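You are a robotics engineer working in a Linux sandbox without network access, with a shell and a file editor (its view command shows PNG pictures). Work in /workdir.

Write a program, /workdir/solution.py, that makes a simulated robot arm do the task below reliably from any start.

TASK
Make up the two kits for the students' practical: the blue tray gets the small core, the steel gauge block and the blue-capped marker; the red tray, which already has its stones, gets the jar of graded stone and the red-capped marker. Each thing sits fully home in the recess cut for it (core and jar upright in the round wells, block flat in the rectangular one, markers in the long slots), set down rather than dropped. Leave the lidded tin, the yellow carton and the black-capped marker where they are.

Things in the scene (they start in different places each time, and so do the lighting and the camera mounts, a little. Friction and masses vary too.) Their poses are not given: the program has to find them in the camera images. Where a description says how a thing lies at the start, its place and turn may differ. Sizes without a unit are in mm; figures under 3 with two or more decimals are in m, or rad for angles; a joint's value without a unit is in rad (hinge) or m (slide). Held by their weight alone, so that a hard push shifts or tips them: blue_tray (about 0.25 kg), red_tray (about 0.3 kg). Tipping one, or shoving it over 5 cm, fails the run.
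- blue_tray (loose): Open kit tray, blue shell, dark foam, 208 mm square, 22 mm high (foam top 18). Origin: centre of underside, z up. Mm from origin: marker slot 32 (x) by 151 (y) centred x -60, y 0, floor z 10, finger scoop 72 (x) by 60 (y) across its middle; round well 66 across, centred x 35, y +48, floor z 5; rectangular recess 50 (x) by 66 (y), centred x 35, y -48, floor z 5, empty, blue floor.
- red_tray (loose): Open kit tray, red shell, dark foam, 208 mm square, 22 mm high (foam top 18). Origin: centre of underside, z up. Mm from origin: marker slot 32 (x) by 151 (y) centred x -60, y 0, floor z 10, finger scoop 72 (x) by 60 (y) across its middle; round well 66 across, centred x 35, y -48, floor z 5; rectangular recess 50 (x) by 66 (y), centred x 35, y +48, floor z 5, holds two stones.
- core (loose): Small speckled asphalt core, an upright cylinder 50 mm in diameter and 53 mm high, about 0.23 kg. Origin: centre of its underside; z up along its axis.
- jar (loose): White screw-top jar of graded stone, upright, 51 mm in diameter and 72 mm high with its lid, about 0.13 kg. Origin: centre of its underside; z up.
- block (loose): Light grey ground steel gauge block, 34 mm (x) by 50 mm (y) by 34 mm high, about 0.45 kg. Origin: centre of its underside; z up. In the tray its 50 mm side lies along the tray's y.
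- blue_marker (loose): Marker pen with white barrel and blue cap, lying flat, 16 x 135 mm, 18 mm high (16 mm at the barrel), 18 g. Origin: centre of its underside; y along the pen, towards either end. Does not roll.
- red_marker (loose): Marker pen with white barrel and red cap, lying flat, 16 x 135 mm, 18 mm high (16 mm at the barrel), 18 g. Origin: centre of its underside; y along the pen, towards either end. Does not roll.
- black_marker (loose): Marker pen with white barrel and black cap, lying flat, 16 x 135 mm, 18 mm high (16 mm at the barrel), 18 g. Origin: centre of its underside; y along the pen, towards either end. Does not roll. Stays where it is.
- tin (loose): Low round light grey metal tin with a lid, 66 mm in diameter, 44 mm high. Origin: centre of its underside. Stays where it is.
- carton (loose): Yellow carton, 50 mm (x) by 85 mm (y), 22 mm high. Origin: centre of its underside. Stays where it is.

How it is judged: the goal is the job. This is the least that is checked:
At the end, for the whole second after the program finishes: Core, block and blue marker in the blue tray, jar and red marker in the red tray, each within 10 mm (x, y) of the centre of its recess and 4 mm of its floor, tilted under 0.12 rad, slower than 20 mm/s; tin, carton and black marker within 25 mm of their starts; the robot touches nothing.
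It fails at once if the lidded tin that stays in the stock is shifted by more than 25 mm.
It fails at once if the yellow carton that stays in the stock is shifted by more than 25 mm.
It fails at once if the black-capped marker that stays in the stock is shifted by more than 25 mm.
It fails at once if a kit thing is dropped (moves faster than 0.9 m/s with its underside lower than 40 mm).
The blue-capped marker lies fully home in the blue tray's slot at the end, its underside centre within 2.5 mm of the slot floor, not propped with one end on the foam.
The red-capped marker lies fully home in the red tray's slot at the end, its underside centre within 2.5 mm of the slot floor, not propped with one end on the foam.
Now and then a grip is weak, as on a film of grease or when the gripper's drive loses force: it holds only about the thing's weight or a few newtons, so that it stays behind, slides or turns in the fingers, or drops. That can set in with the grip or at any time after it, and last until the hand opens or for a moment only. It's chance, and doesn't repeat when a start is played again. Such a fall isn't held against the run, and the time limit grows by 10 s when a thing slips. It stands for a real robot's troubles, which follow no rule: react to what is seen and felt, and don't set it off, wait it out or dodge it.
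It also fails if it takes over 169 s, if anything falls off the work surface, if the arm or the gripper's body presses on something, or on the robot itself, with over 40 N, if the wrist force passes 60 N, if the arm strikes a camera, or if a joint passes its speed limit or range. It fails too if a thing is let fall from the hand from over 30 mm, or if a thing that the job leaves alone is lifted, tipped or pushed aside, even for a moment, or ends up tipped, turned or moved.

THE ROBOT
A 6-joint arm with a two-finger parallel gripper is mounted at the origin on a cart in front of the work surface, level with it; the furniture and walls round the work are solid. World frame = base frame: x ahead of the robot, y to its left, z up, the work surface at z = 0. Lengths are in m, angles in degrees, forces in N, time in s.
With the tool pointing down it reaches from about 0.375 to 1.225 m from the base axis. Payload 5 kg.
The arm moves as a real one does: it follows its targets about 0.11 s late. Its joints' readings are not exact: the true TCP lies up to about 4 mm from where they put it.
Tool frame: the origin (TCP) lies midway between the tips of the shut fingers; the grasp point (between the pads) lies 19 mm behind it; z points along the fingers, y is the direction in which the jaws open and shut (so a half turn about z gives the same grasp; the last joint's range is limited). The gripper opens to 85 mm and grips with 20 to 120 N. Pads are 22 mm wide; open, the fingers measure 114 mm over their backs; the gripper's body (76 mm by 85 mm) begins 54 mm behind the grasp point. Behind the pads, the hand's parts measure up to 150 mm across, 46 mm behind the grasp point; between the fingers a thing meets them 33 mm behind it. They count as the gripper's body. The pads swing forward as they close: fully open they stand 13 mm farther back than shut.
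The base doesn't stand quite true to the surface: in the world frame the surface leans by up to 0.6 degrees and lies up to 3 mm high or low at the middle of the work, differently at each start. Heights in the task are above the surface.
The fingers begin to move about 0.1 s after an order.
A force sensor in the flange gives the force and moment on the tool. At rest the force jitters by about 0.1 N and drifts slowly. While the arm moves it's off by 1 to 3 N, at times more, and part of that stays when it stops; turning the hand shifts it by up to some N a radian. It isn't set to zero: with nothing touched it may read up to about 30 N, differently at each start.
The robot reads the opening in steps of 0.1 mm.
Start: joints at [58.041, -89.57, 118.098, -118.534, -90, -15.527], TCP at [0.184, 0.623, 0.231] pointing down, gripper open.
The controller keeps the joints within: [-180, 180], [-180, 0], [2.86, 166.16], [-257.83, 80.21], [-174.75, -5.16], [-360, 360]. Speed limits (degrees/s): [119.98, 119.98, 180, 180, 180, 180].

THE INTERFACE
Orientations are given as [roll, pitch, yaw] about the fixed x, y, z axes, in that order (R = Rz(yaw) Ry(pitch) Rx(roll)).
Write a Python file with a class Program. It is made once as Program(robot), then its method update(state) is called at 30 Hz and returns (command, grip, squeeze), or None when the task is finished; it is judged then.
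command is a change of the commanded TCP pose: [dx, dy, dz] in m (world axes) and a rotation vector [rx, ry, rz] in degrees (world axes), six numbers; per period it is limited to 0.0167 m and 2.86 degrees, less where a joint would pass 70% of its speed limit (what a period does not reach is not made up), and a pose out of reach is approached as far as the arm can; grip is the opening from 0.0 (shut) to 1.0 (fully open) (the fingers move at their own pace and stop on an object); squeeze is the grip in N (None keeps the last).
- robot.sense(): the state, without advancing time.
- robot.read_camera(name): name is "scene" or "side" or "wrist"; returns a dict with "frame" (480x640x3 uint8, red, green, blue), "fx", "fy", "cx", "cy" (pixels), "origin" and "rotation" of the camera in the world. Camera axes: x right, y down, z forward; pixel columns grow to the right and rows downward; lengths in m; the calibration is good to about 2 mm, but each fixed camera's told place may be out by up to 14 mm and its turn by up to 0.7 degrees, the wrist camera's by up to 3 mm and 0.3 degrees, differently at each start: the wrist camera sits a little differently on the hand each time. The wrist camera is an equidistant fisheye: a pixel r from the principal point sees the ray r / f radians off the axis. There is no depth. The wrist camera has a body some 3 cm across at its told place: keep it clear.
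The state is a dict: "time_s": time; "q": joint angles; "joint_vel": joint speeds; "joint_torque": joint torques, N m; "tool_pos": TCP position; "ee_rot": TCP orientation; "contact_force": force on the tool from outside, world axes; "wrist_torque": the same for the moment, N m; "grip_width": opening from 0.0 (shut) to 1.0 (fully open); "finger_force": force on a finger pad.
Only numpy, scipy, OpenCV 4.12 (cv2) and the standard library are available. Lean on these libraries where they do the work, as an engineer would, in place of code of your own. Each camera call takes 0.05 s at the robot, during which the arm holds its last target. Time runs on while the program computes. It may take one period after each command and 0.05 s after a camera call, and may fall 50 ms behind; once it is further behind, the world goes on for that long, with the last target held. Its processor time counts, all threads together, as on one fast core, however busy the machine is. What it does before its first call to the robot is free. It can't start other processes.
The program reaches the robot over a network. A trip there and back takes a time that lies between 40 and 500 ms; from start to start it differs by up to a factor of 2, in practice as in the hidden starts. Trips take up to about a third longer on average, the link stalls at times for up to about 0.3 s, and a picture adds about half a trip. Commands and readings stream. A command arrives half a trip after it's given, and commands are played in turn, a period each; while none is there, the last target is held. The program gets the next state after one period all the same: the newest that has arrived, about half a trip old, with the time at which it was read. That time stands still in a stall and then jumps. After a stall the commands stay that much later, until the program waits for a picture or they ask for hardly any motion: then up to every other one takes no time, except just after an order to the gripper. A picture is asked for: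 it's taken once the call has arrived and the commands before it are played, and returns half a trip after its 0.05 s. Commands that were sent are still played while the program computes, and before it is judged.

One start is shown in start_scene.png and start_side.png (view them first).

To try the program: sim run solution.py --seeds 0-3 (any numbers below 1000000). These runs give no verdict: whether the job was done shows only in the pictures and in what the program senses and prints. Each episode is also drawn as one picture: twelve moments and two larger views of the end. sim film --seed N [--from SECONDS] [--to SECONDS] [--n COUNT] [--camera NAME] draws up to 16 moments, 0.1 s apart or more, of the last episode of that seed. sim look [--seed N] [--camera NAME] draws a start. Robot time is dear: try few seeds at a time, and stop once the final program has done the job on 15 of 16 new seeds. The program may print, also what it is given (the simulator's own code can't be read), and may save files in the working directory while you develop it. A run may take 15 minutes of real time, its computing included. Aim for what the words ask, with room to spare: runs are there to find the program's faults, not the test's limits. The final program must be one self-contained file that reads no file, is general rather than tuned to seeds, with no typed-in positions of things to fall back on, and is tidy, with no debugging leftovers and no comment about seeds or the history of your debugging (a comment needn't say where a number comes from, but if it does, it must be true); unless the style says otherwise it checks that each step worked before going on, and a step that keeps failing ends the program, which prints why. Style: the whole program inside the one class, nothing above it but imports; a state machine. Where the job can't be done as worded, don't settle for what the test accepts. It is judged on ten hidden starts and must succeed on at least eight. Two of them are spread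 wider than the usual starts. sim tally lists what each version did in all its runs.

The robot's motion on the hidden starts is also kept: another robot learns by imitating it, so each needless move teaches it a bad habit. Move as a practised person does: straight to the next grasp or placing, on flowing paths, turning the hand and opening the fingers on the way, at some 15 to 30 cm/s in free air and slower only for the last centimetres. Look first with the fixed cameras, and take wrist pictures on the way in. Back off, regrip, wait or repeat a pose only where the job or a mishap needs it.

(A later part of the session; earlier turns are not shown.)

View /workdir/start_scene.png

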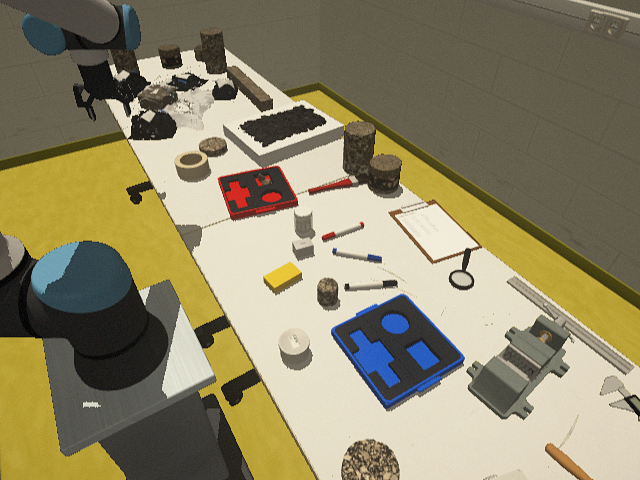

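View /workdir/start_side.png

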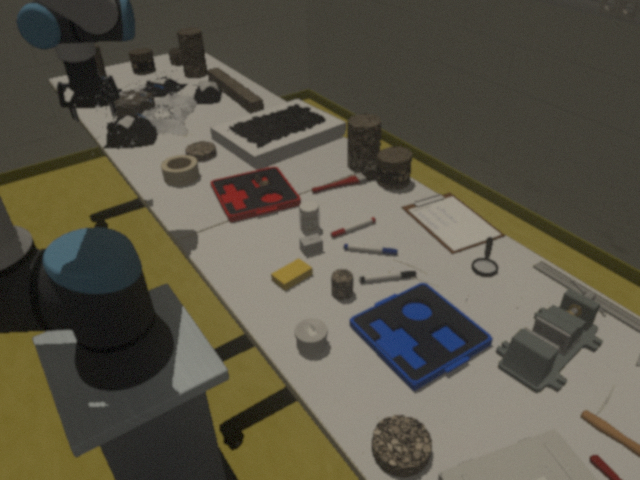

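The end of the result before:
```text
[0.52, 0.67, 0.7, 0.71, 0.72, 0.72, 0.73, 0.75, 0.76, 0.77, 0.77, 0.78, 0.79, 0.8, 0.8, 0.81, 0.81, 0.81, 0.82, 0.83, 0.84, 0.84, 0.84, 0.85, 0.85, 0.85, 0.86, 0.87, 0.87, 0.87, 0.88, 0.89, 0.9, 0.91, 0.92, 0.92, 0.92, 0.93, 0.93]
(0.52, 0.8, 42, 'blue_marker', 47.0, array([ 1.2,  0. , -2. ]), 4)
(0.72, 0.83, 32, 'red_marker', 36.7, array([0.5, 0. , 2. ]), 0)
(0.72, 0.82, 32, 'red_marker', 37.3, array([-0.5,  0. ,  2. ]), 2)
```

```bash
cd /workdir && awk 'length>120{print FILENAME": "FNR": "length}' solution.py; md5sum solution.py && sim run solution.py --seeds 200-203 | tee fin.txt
```

```text
070d3c4c15bd452874a7673723cb6274  solution.py
seed 200: ran (40.26 s, 0.6 s of it while the program computed)
  peaks (forces smoothed over 0.04 s; joint_speed as a share of its limit): {'wrist_N': 24.25, 'joint_speed': 0.53}
  printed:
      10.1 s  the jar is set down
      16.5 s  the core is set down
      23.5 s  the block is set down
      30.4 s  the blue_marker is set down
      37.9 s  the red_marker is set down
      38.9 s  both kits are made up
seed 201: ran (52.92 s, 1.04 s of it while the program computed)
  peaks (forces smoothed over 0.04 s; joint_speed as a share of its limit): {'wrist_N': 25.11, 'joint_speed': 0.31}
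  printed:
       6.8 s  the grip on the jar has weakened
      14.1 s  the grip on the jar has weakened
      23.2 s  the jar is set down
      29.5 s  the core is set down
      35.9 s  the block is set down
      43.2 s  the blue_marker is set down
      50.5 s  the red_marker is set down
      51.6 s  both kits are made up
seed 202: ran (44.41 s, 1.44 s of it while the program computed)
  peaks (forces smoothed over 0.04 s; joint_speed as a share of its limit): {'wrist_N': 23.82, 'joint_speed': 0.55}
  printed:
      10.1 s  the jar is set down
      17.2 s  the core is set down
      21.9 s  the block slipped out of the fingers
      28.0 s  the block is set down
      34.8 s  the blue_marker is set down
      42.0 s  the red_marker is set down
      43.1 s  both kits are made up
seed 203: ran (45.03 s, 1.16 s of it while the program computed)
  peaks (forces smoothed over 0.04 s; joint_speed as a share of its limit): {'wrist_N': 29.28, 'joint_speed': 0.54}
  printed:
      10.6 s  the jar is set down
      11.6 s  the jar is home
      15.6 s  the core slipped out of the fingers
      21.6 s  the core is set down
      28.9 s  the block is set down
      35.2 s  the blue_marker is set down
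      42.6 s  the red_marker is set down
      43.7 s  both kits are made up
seed 200 drawn, picture: /workdir/pics/film_87_200.png
seed 201 drawn, picture: /workdir/pics/film_87_201.png
seed 202 drawn, picture: /workdir/pics/film_87_202.png
seed 203 drawn, picture: /workdir/pics/film_87_203.png
4 run
```

```bash
cd /workdir && sim run solution.py --seeds 204-207 | tee -a fin.txt
```

```text
seed 204: ran (44.93 s, 0.75 s of it while the program computed)
  peaks (forces smoothed over 0.04 s; joint_speed as a share of its limit): {'wrist_N': 26.95, 'joint_speed': 0.32}
  printed:
       9.6 s  the jar is set down
      16.9 s  the core is set down
      23.8 s  the block is set down
      29.7 s  the blue_marker is set down
      34.2 s  the grip on the red_marker has weakened
      42.5 s  the red_marker is set down
      43.6 s  both kits are made up
seed 205: ran (39.99 s, 1.02 s of it while the program computed)
  peaks (forces smoothed over 0.04 s; joint_speed as a share of its limit): {'wrist_N': 24.72, 'joint_speed': 0.31}
  printed:
       8.2 s  the jar is set down
      15.4 s  the core is set down
      21.5 s  the block is set down
      29.6 s  the blue_marker is set down
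      37.6 s  the red_marker is set down
      38.6 s  both kits are made up
seed 206: ran (41.13 s, 0.87 s of it while the program computed)
  peaks (forces smoothed over 0.04 s; joint_speed as a share of its limit): {'wrist_N': 25.56, 'joint_speed': 0.57}
  printed:
      10.2 s  the jar is set down
      17.6 s  the core is set down
      24.8 s  the block is set down
      31.2 s  the blue_marker is set down
      38.6 s  the red_marker is set down
      39.8 s  both kits are made up
seed 207: ran (41.11 s, 0.73 s of it while the program computed)
  peaks (forces smoothed over 0.04 s; joint_speed as a share of its limit): {'wrist_N': 20.47, 'joint_speed': 0.43}
  printed:
      10.5 s  the jar is set down
      18.1 s  the core is set down
      24.3 s  the block is set down
      31.4 s  the blue_marker is set down
      38.6 s  the red_marker is set down
      39.8 s  both kits are made up
seed 204 drawn, picture: /workdir/pics/film_91_204.png
seed 205 drawn, picture: /workdir/pics/film_91_205.png
seed 206 drawn, picture: /workdir/pics/film_91_206.png
seed 207 drawn, picture: /workdir/pics/film_91_207.png
4 run
```

```bash
cd /workdir && sim run solution.py --seeds 208-211 | tee -a fin.txt
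```

```text
seed 208: ran (47.54 s, 1.19 s of it while the program computed)
  peaks (forces smoothed over 0.04 s; joint_speed as a share of its limit): {'wrist_N': 16.83, 'joint_speed': 0.37}
  printed:
       6.4 s  the grip on the jar has weakened
      17.1 s  the jar is set down
      22.7 s  the core has shifted in the fingers
      24.6 s  the core is set down
      25.6 s  the core is home
      31.3 s  the block is set down
      38.0 s  the blue_marker is set down
      45.1 s  the red_marker is set down
      46.2 s  both kits are made up
seed 209: ran (54.81 s, 0.89 s of it while the program computed)
  peaks (forces smoothed over 0.04 s; joint_speed as a share of its limit): {'wrist_N': 29.11, 'joint_speed': 0.35}
  printed:
       7.1 s  the grip on the jar has weakened
      18.2 s  the jar is set down
      25.6 s  the core is set down
      29.9 s  the block slipped out of the fingers
      36.2 s  the block is set down
      43.7 s  the blue_marker is set down
      52.3 s  the red_marker is set down
      53.4 s  both kits are made up
seed 210: ran (46.06 s, 1.11 s of it while the program computed)
  peaks (forces smoothed over 0.04 s; joint_speed as a share of its limit): {'wrist_N': 26.73, 'joint_speed': 0.48}
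  printed:
       6.8 s  the grip on the jar has weakened
      16.6 s  the jar is set down
      22.9 s  the core is set down
      29.5 s  the block is set down
      36.1 s  the blue_marker is set down
      43.6 s  the red_marker is set down
      44.7 s  both kits are made up
seed 211: ran (45.27 s, 0.93 s of it while the program computed)
  peaks (forces smoothed over 0.04 s; joint_speed as a share of its limit): {'wrist_N': 23.13, 'joint_speed': 0.55}
  printed:
      10.1 s  the jar is set down
      17.9 s  the core is set down
      21.9 s  the block slipped out of the fingers
      27.4 s  the block is set down
      35.2 s  the blue_marker is set down
      42.8 s  the red_marker is set down
      43.9 s  both kits are made up
seed 208 drawn, picture: /workdir/pics/film_95_208.png
seed 209 drawn, picture: /workdir/pics/film_95_209.png
seed 210 drawn, picture: /workdir/pics/film_95_210.png
seed 211 drawn, picture: /workdir/pics/film_95_211.png
4 run
```

```bash
cd /workdir && sim run solution.py --seeds 212-215 | tee -a fin.txt; sim tally | tail -8; md5sum solution.py
```

```text
seed 212: ran (41.53 s, 0.77 s of it while the program computed)
  peaks (forces smoothed over 0.04 s; joint_speed as a share of its limit): {'wrist_N': 22.92, 'joint_speed': 0.45}
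  printed:
       9.9 s  the jar is set down
      16.3 s  the core is set down
      23.2 s  the block is set down
      31.3 s  the blue_marker is set down
      39.1 s  the red_marker is set down
      40.2 s  both kits are made up
seed 213: ran (44.0 s, 0.92 s of it while the program computed)
  peaks (forces smoothed over 0.04 s; joint_speed as a share of its limit): {'wrist_N': 20.93, 'joint_speed': 0.53}
  printed:
      11.7 s  the jar is set down
      12.8 s  the jar is home
      19.6 s  the core is set down
      26.8 s  the block is set down
      33.5 s  the blue_marker is set down
      41.4 s  the red_marker is set down
      42.6 s  both kits are made up
seed 214: ran (45.35 s, 0.87 s of it while the program computed)
  peaks (forces smoothed over 0.04 s; joint_speed as a share of its limit): {'wrist_N': 28.46, 'joint_speed': 0.49}
  printed:
      10.9 s  the jar is set down
      12.0 s  the jar is home
      19.5 s  the core is set down
      26.6 s  the block is set down
      35.1 s  the blue_marker is set down
      42.8 s  the red_marker is set down
      44.0 s  both kits are made up
seed 215: ran (41.02 s, 0.7 s of it while the program computed)
  peaks (forces smoothed over 0.04 s; joint_speed as a share of its limit): {'wrist_N': 37.48, 'joint_speed': 0.46}
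  printed:
       9.6 s  the jar is set down
      17.4 s  the core is set down
      24.2 s  the block is set down
      31.2 s  the blue_marker is set down
      38.6 s  the red_marker is set down
      39.7 s  both kits are made up
seed 212 drawn, picture: /workdir/pics/film_99_212.png
seed 213 drawn, picture: /workdir/pics/film_99_213.png
seed 214 drawn, picture: /workdir/pics/film_99_214.png
seed 215 drawn, picture: /workdir/pics/film_99_215.png
4 run
version 11, dbg.py: 3 runs, on seeds 27,30-31; peak wrist force 40 N, highest fall 46 mm, largest shift of a thing to be left alone 1 mm
version 12, dbg.py: 4 runs, on seeds 32-35; peak wrist force 35 N, highest fall 0 mm, largest shift of a thing to be left alone 0 mm
version 13, dbg.py: 5 runs, on seeds 35-39; peak wrist force 32 N, highest fall 0 mm, largest shift of a thing to be left alone 0 mm
version 14, dbg.py: 3 runs, on seeds 40-41,109; peak wrist force 32 N, highest fall 0 mm, largest shift of a thing to be left alone 0 mm
version 15, solution.py: 12 runs, on seeds 100-111; peak wrist force 39 N, highest fall 0 mm, largest shift of a thing to be left alone 0 mm
version 16, dbg.py: 2 runs, on seeds 35,109; peak wrist force 27 N, highest fall 0 mm, largest shift of a thing to be left alone 0 mm
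version 17, dbg.py: 1 runs, on seeds 42; peak wrist force 33 N, highest fall 0 mm, largest shift of a thing to be left alone 0 mm
version 18, solution.py as it stands: 16 runs, on seeds 200-215; peak wrist force 38 N, highest fall 0 mm, largest shift of a thing to be left alone 0 mm
070d3c4c15bd452874a7673723cb6274  solution.py
```

```bash
cd /workdir && python3 - <<'P'
import re,subprocess,cv2,glob,numpy as np
t=open('fin.txt').read(); B=[];R=[]
for b in re.split(r'(?m)^(?=seed \d+: )',t)[1:]:
    s=re.match(r'seed (\d+)',b)[1]; tb=float(re.findall(r'([\d.]+) s  the blue_marker is set',b)[-1])+.55
    o=subprocess.run(f'sim film --seed {s} --from {tb:.2f} --to {tb+.1:.2f} --n 1 --camera wrist',shell=True,capture_output=True,text=True).stdout
    a=cv2.resize(cv2.imread(re.search(r'/\S+png',o)[0]),(480,360)); r=cv2.resize(cv2.imread(glob.glob(f'pics/film_*_{s}.png')[0])[675:,:600],(480,360))
    for im,l in ((a,B),(r,R)): cv2.putText(im,s,(5,350),0,.9,(0,255,0),2); l.append(im)
for n,l in (('mb',B),('mr',R)): cv2.imwrite(n+'.png',np.vstack([np.hstack(l[i:i+4]) for i in range(0,16,4)]))
P
```

View /workdir/mb.png

View /workdir/mr.png

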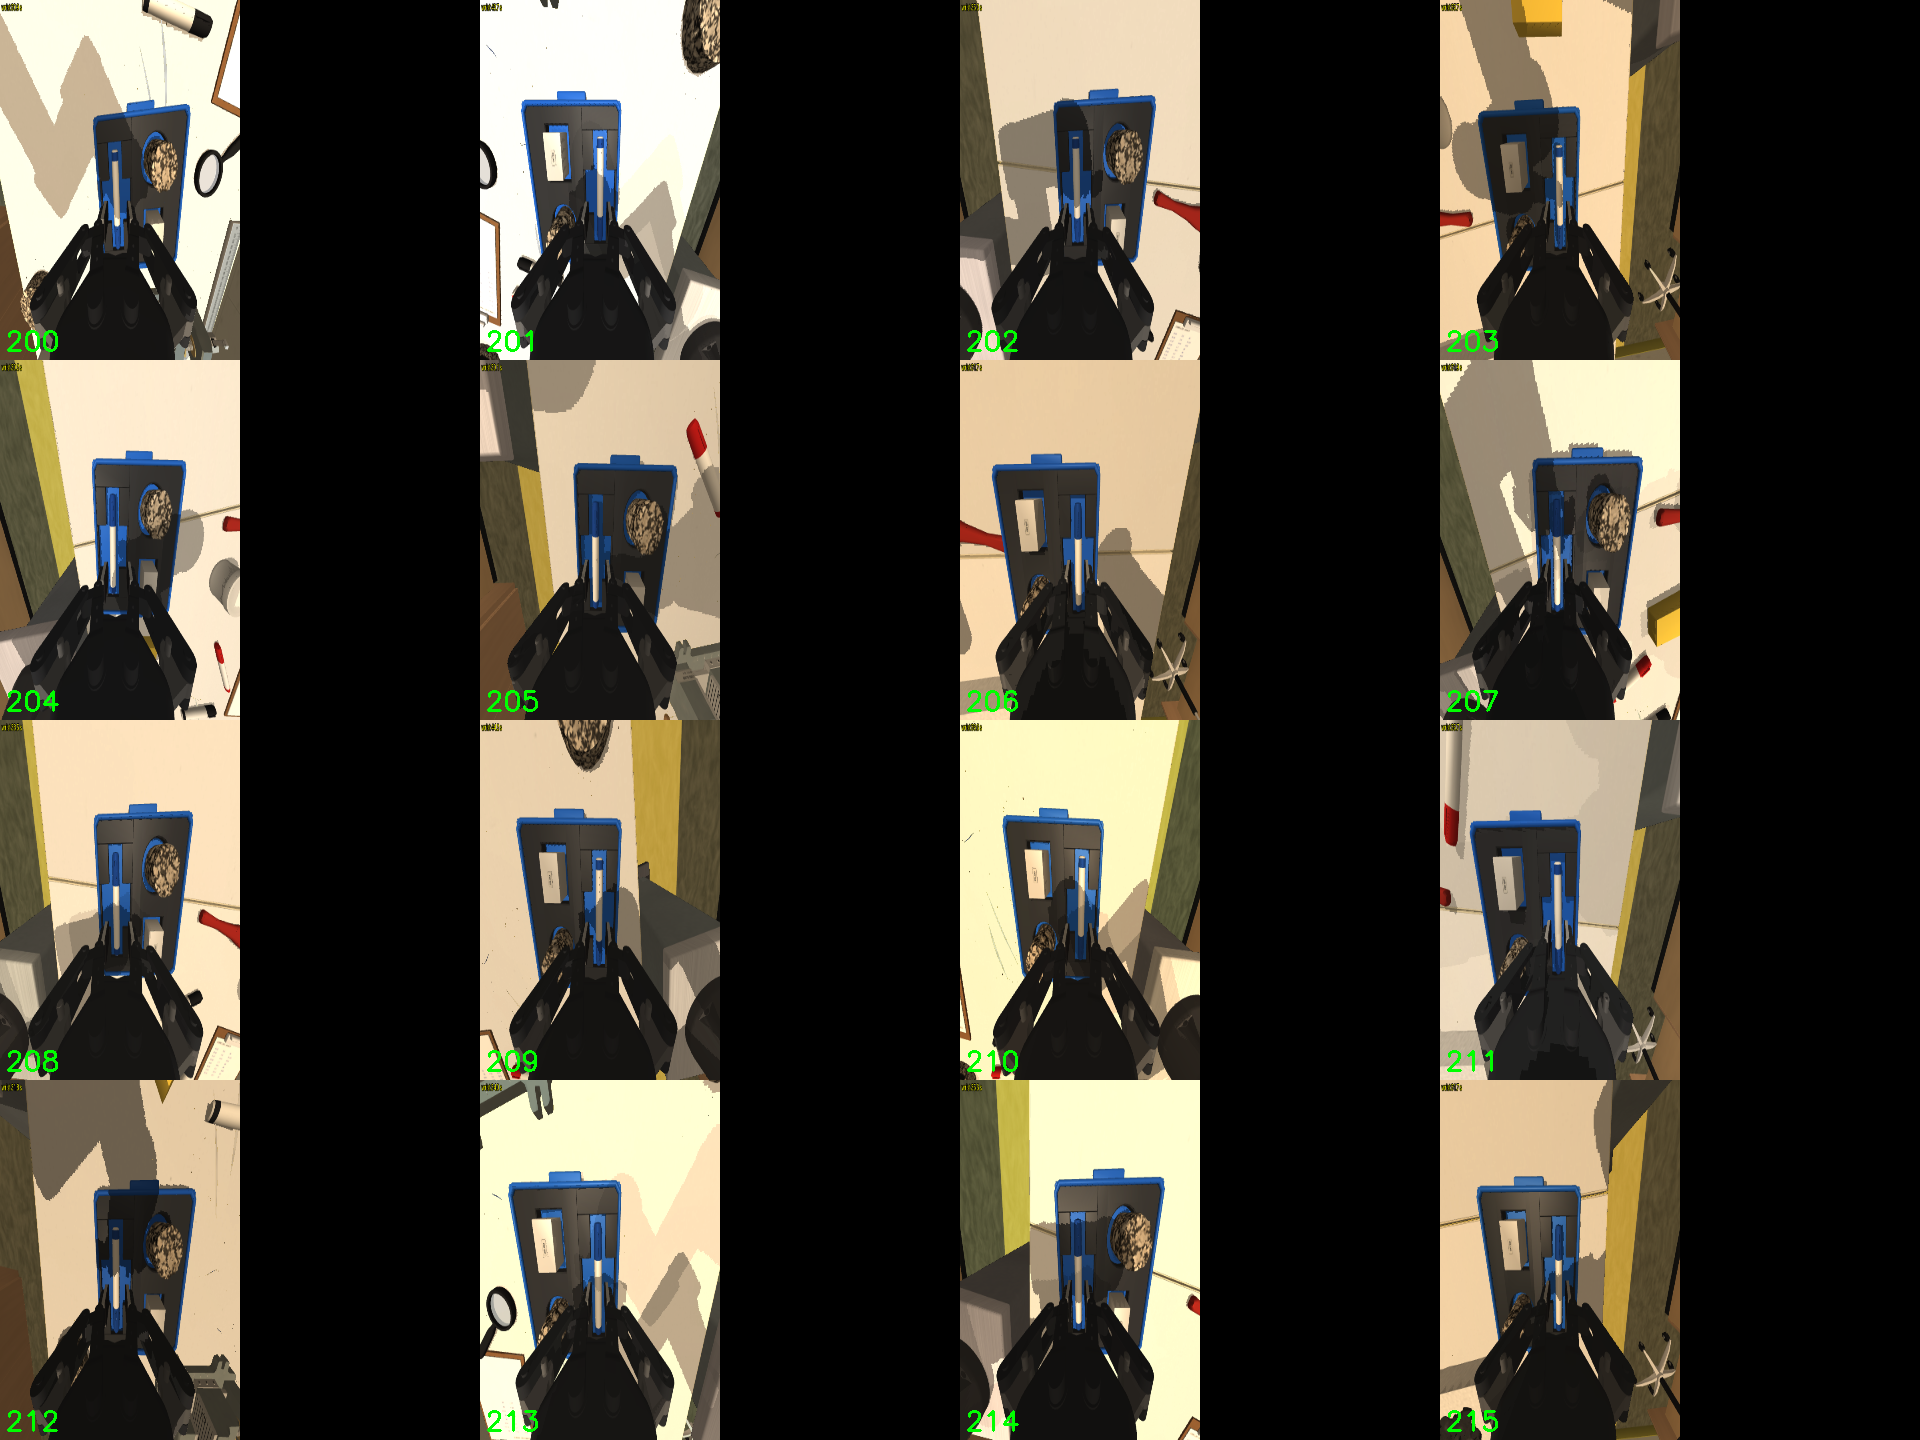

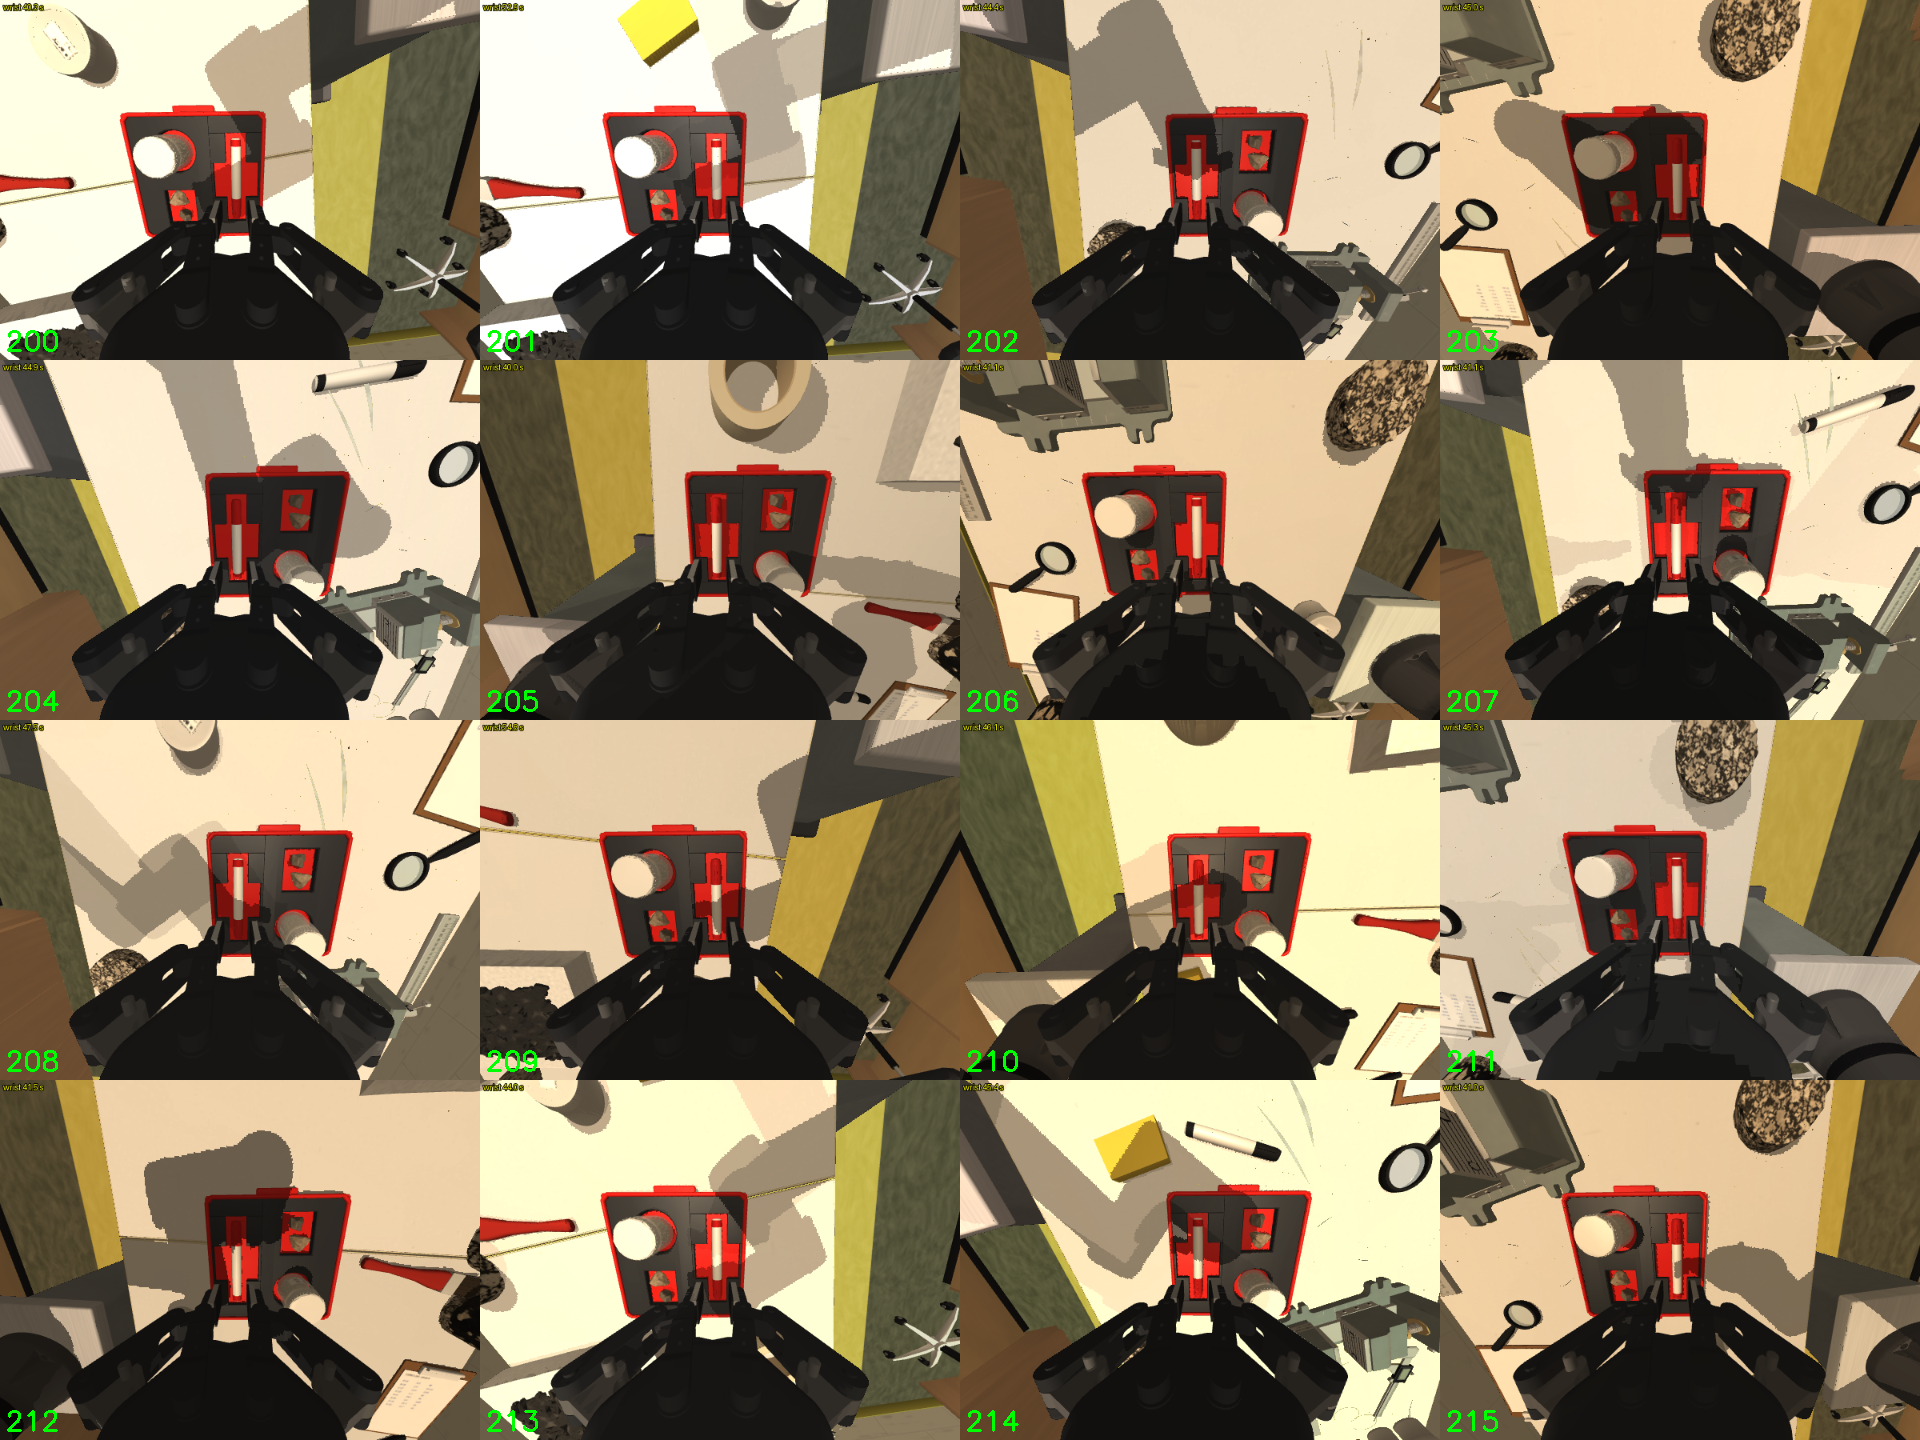

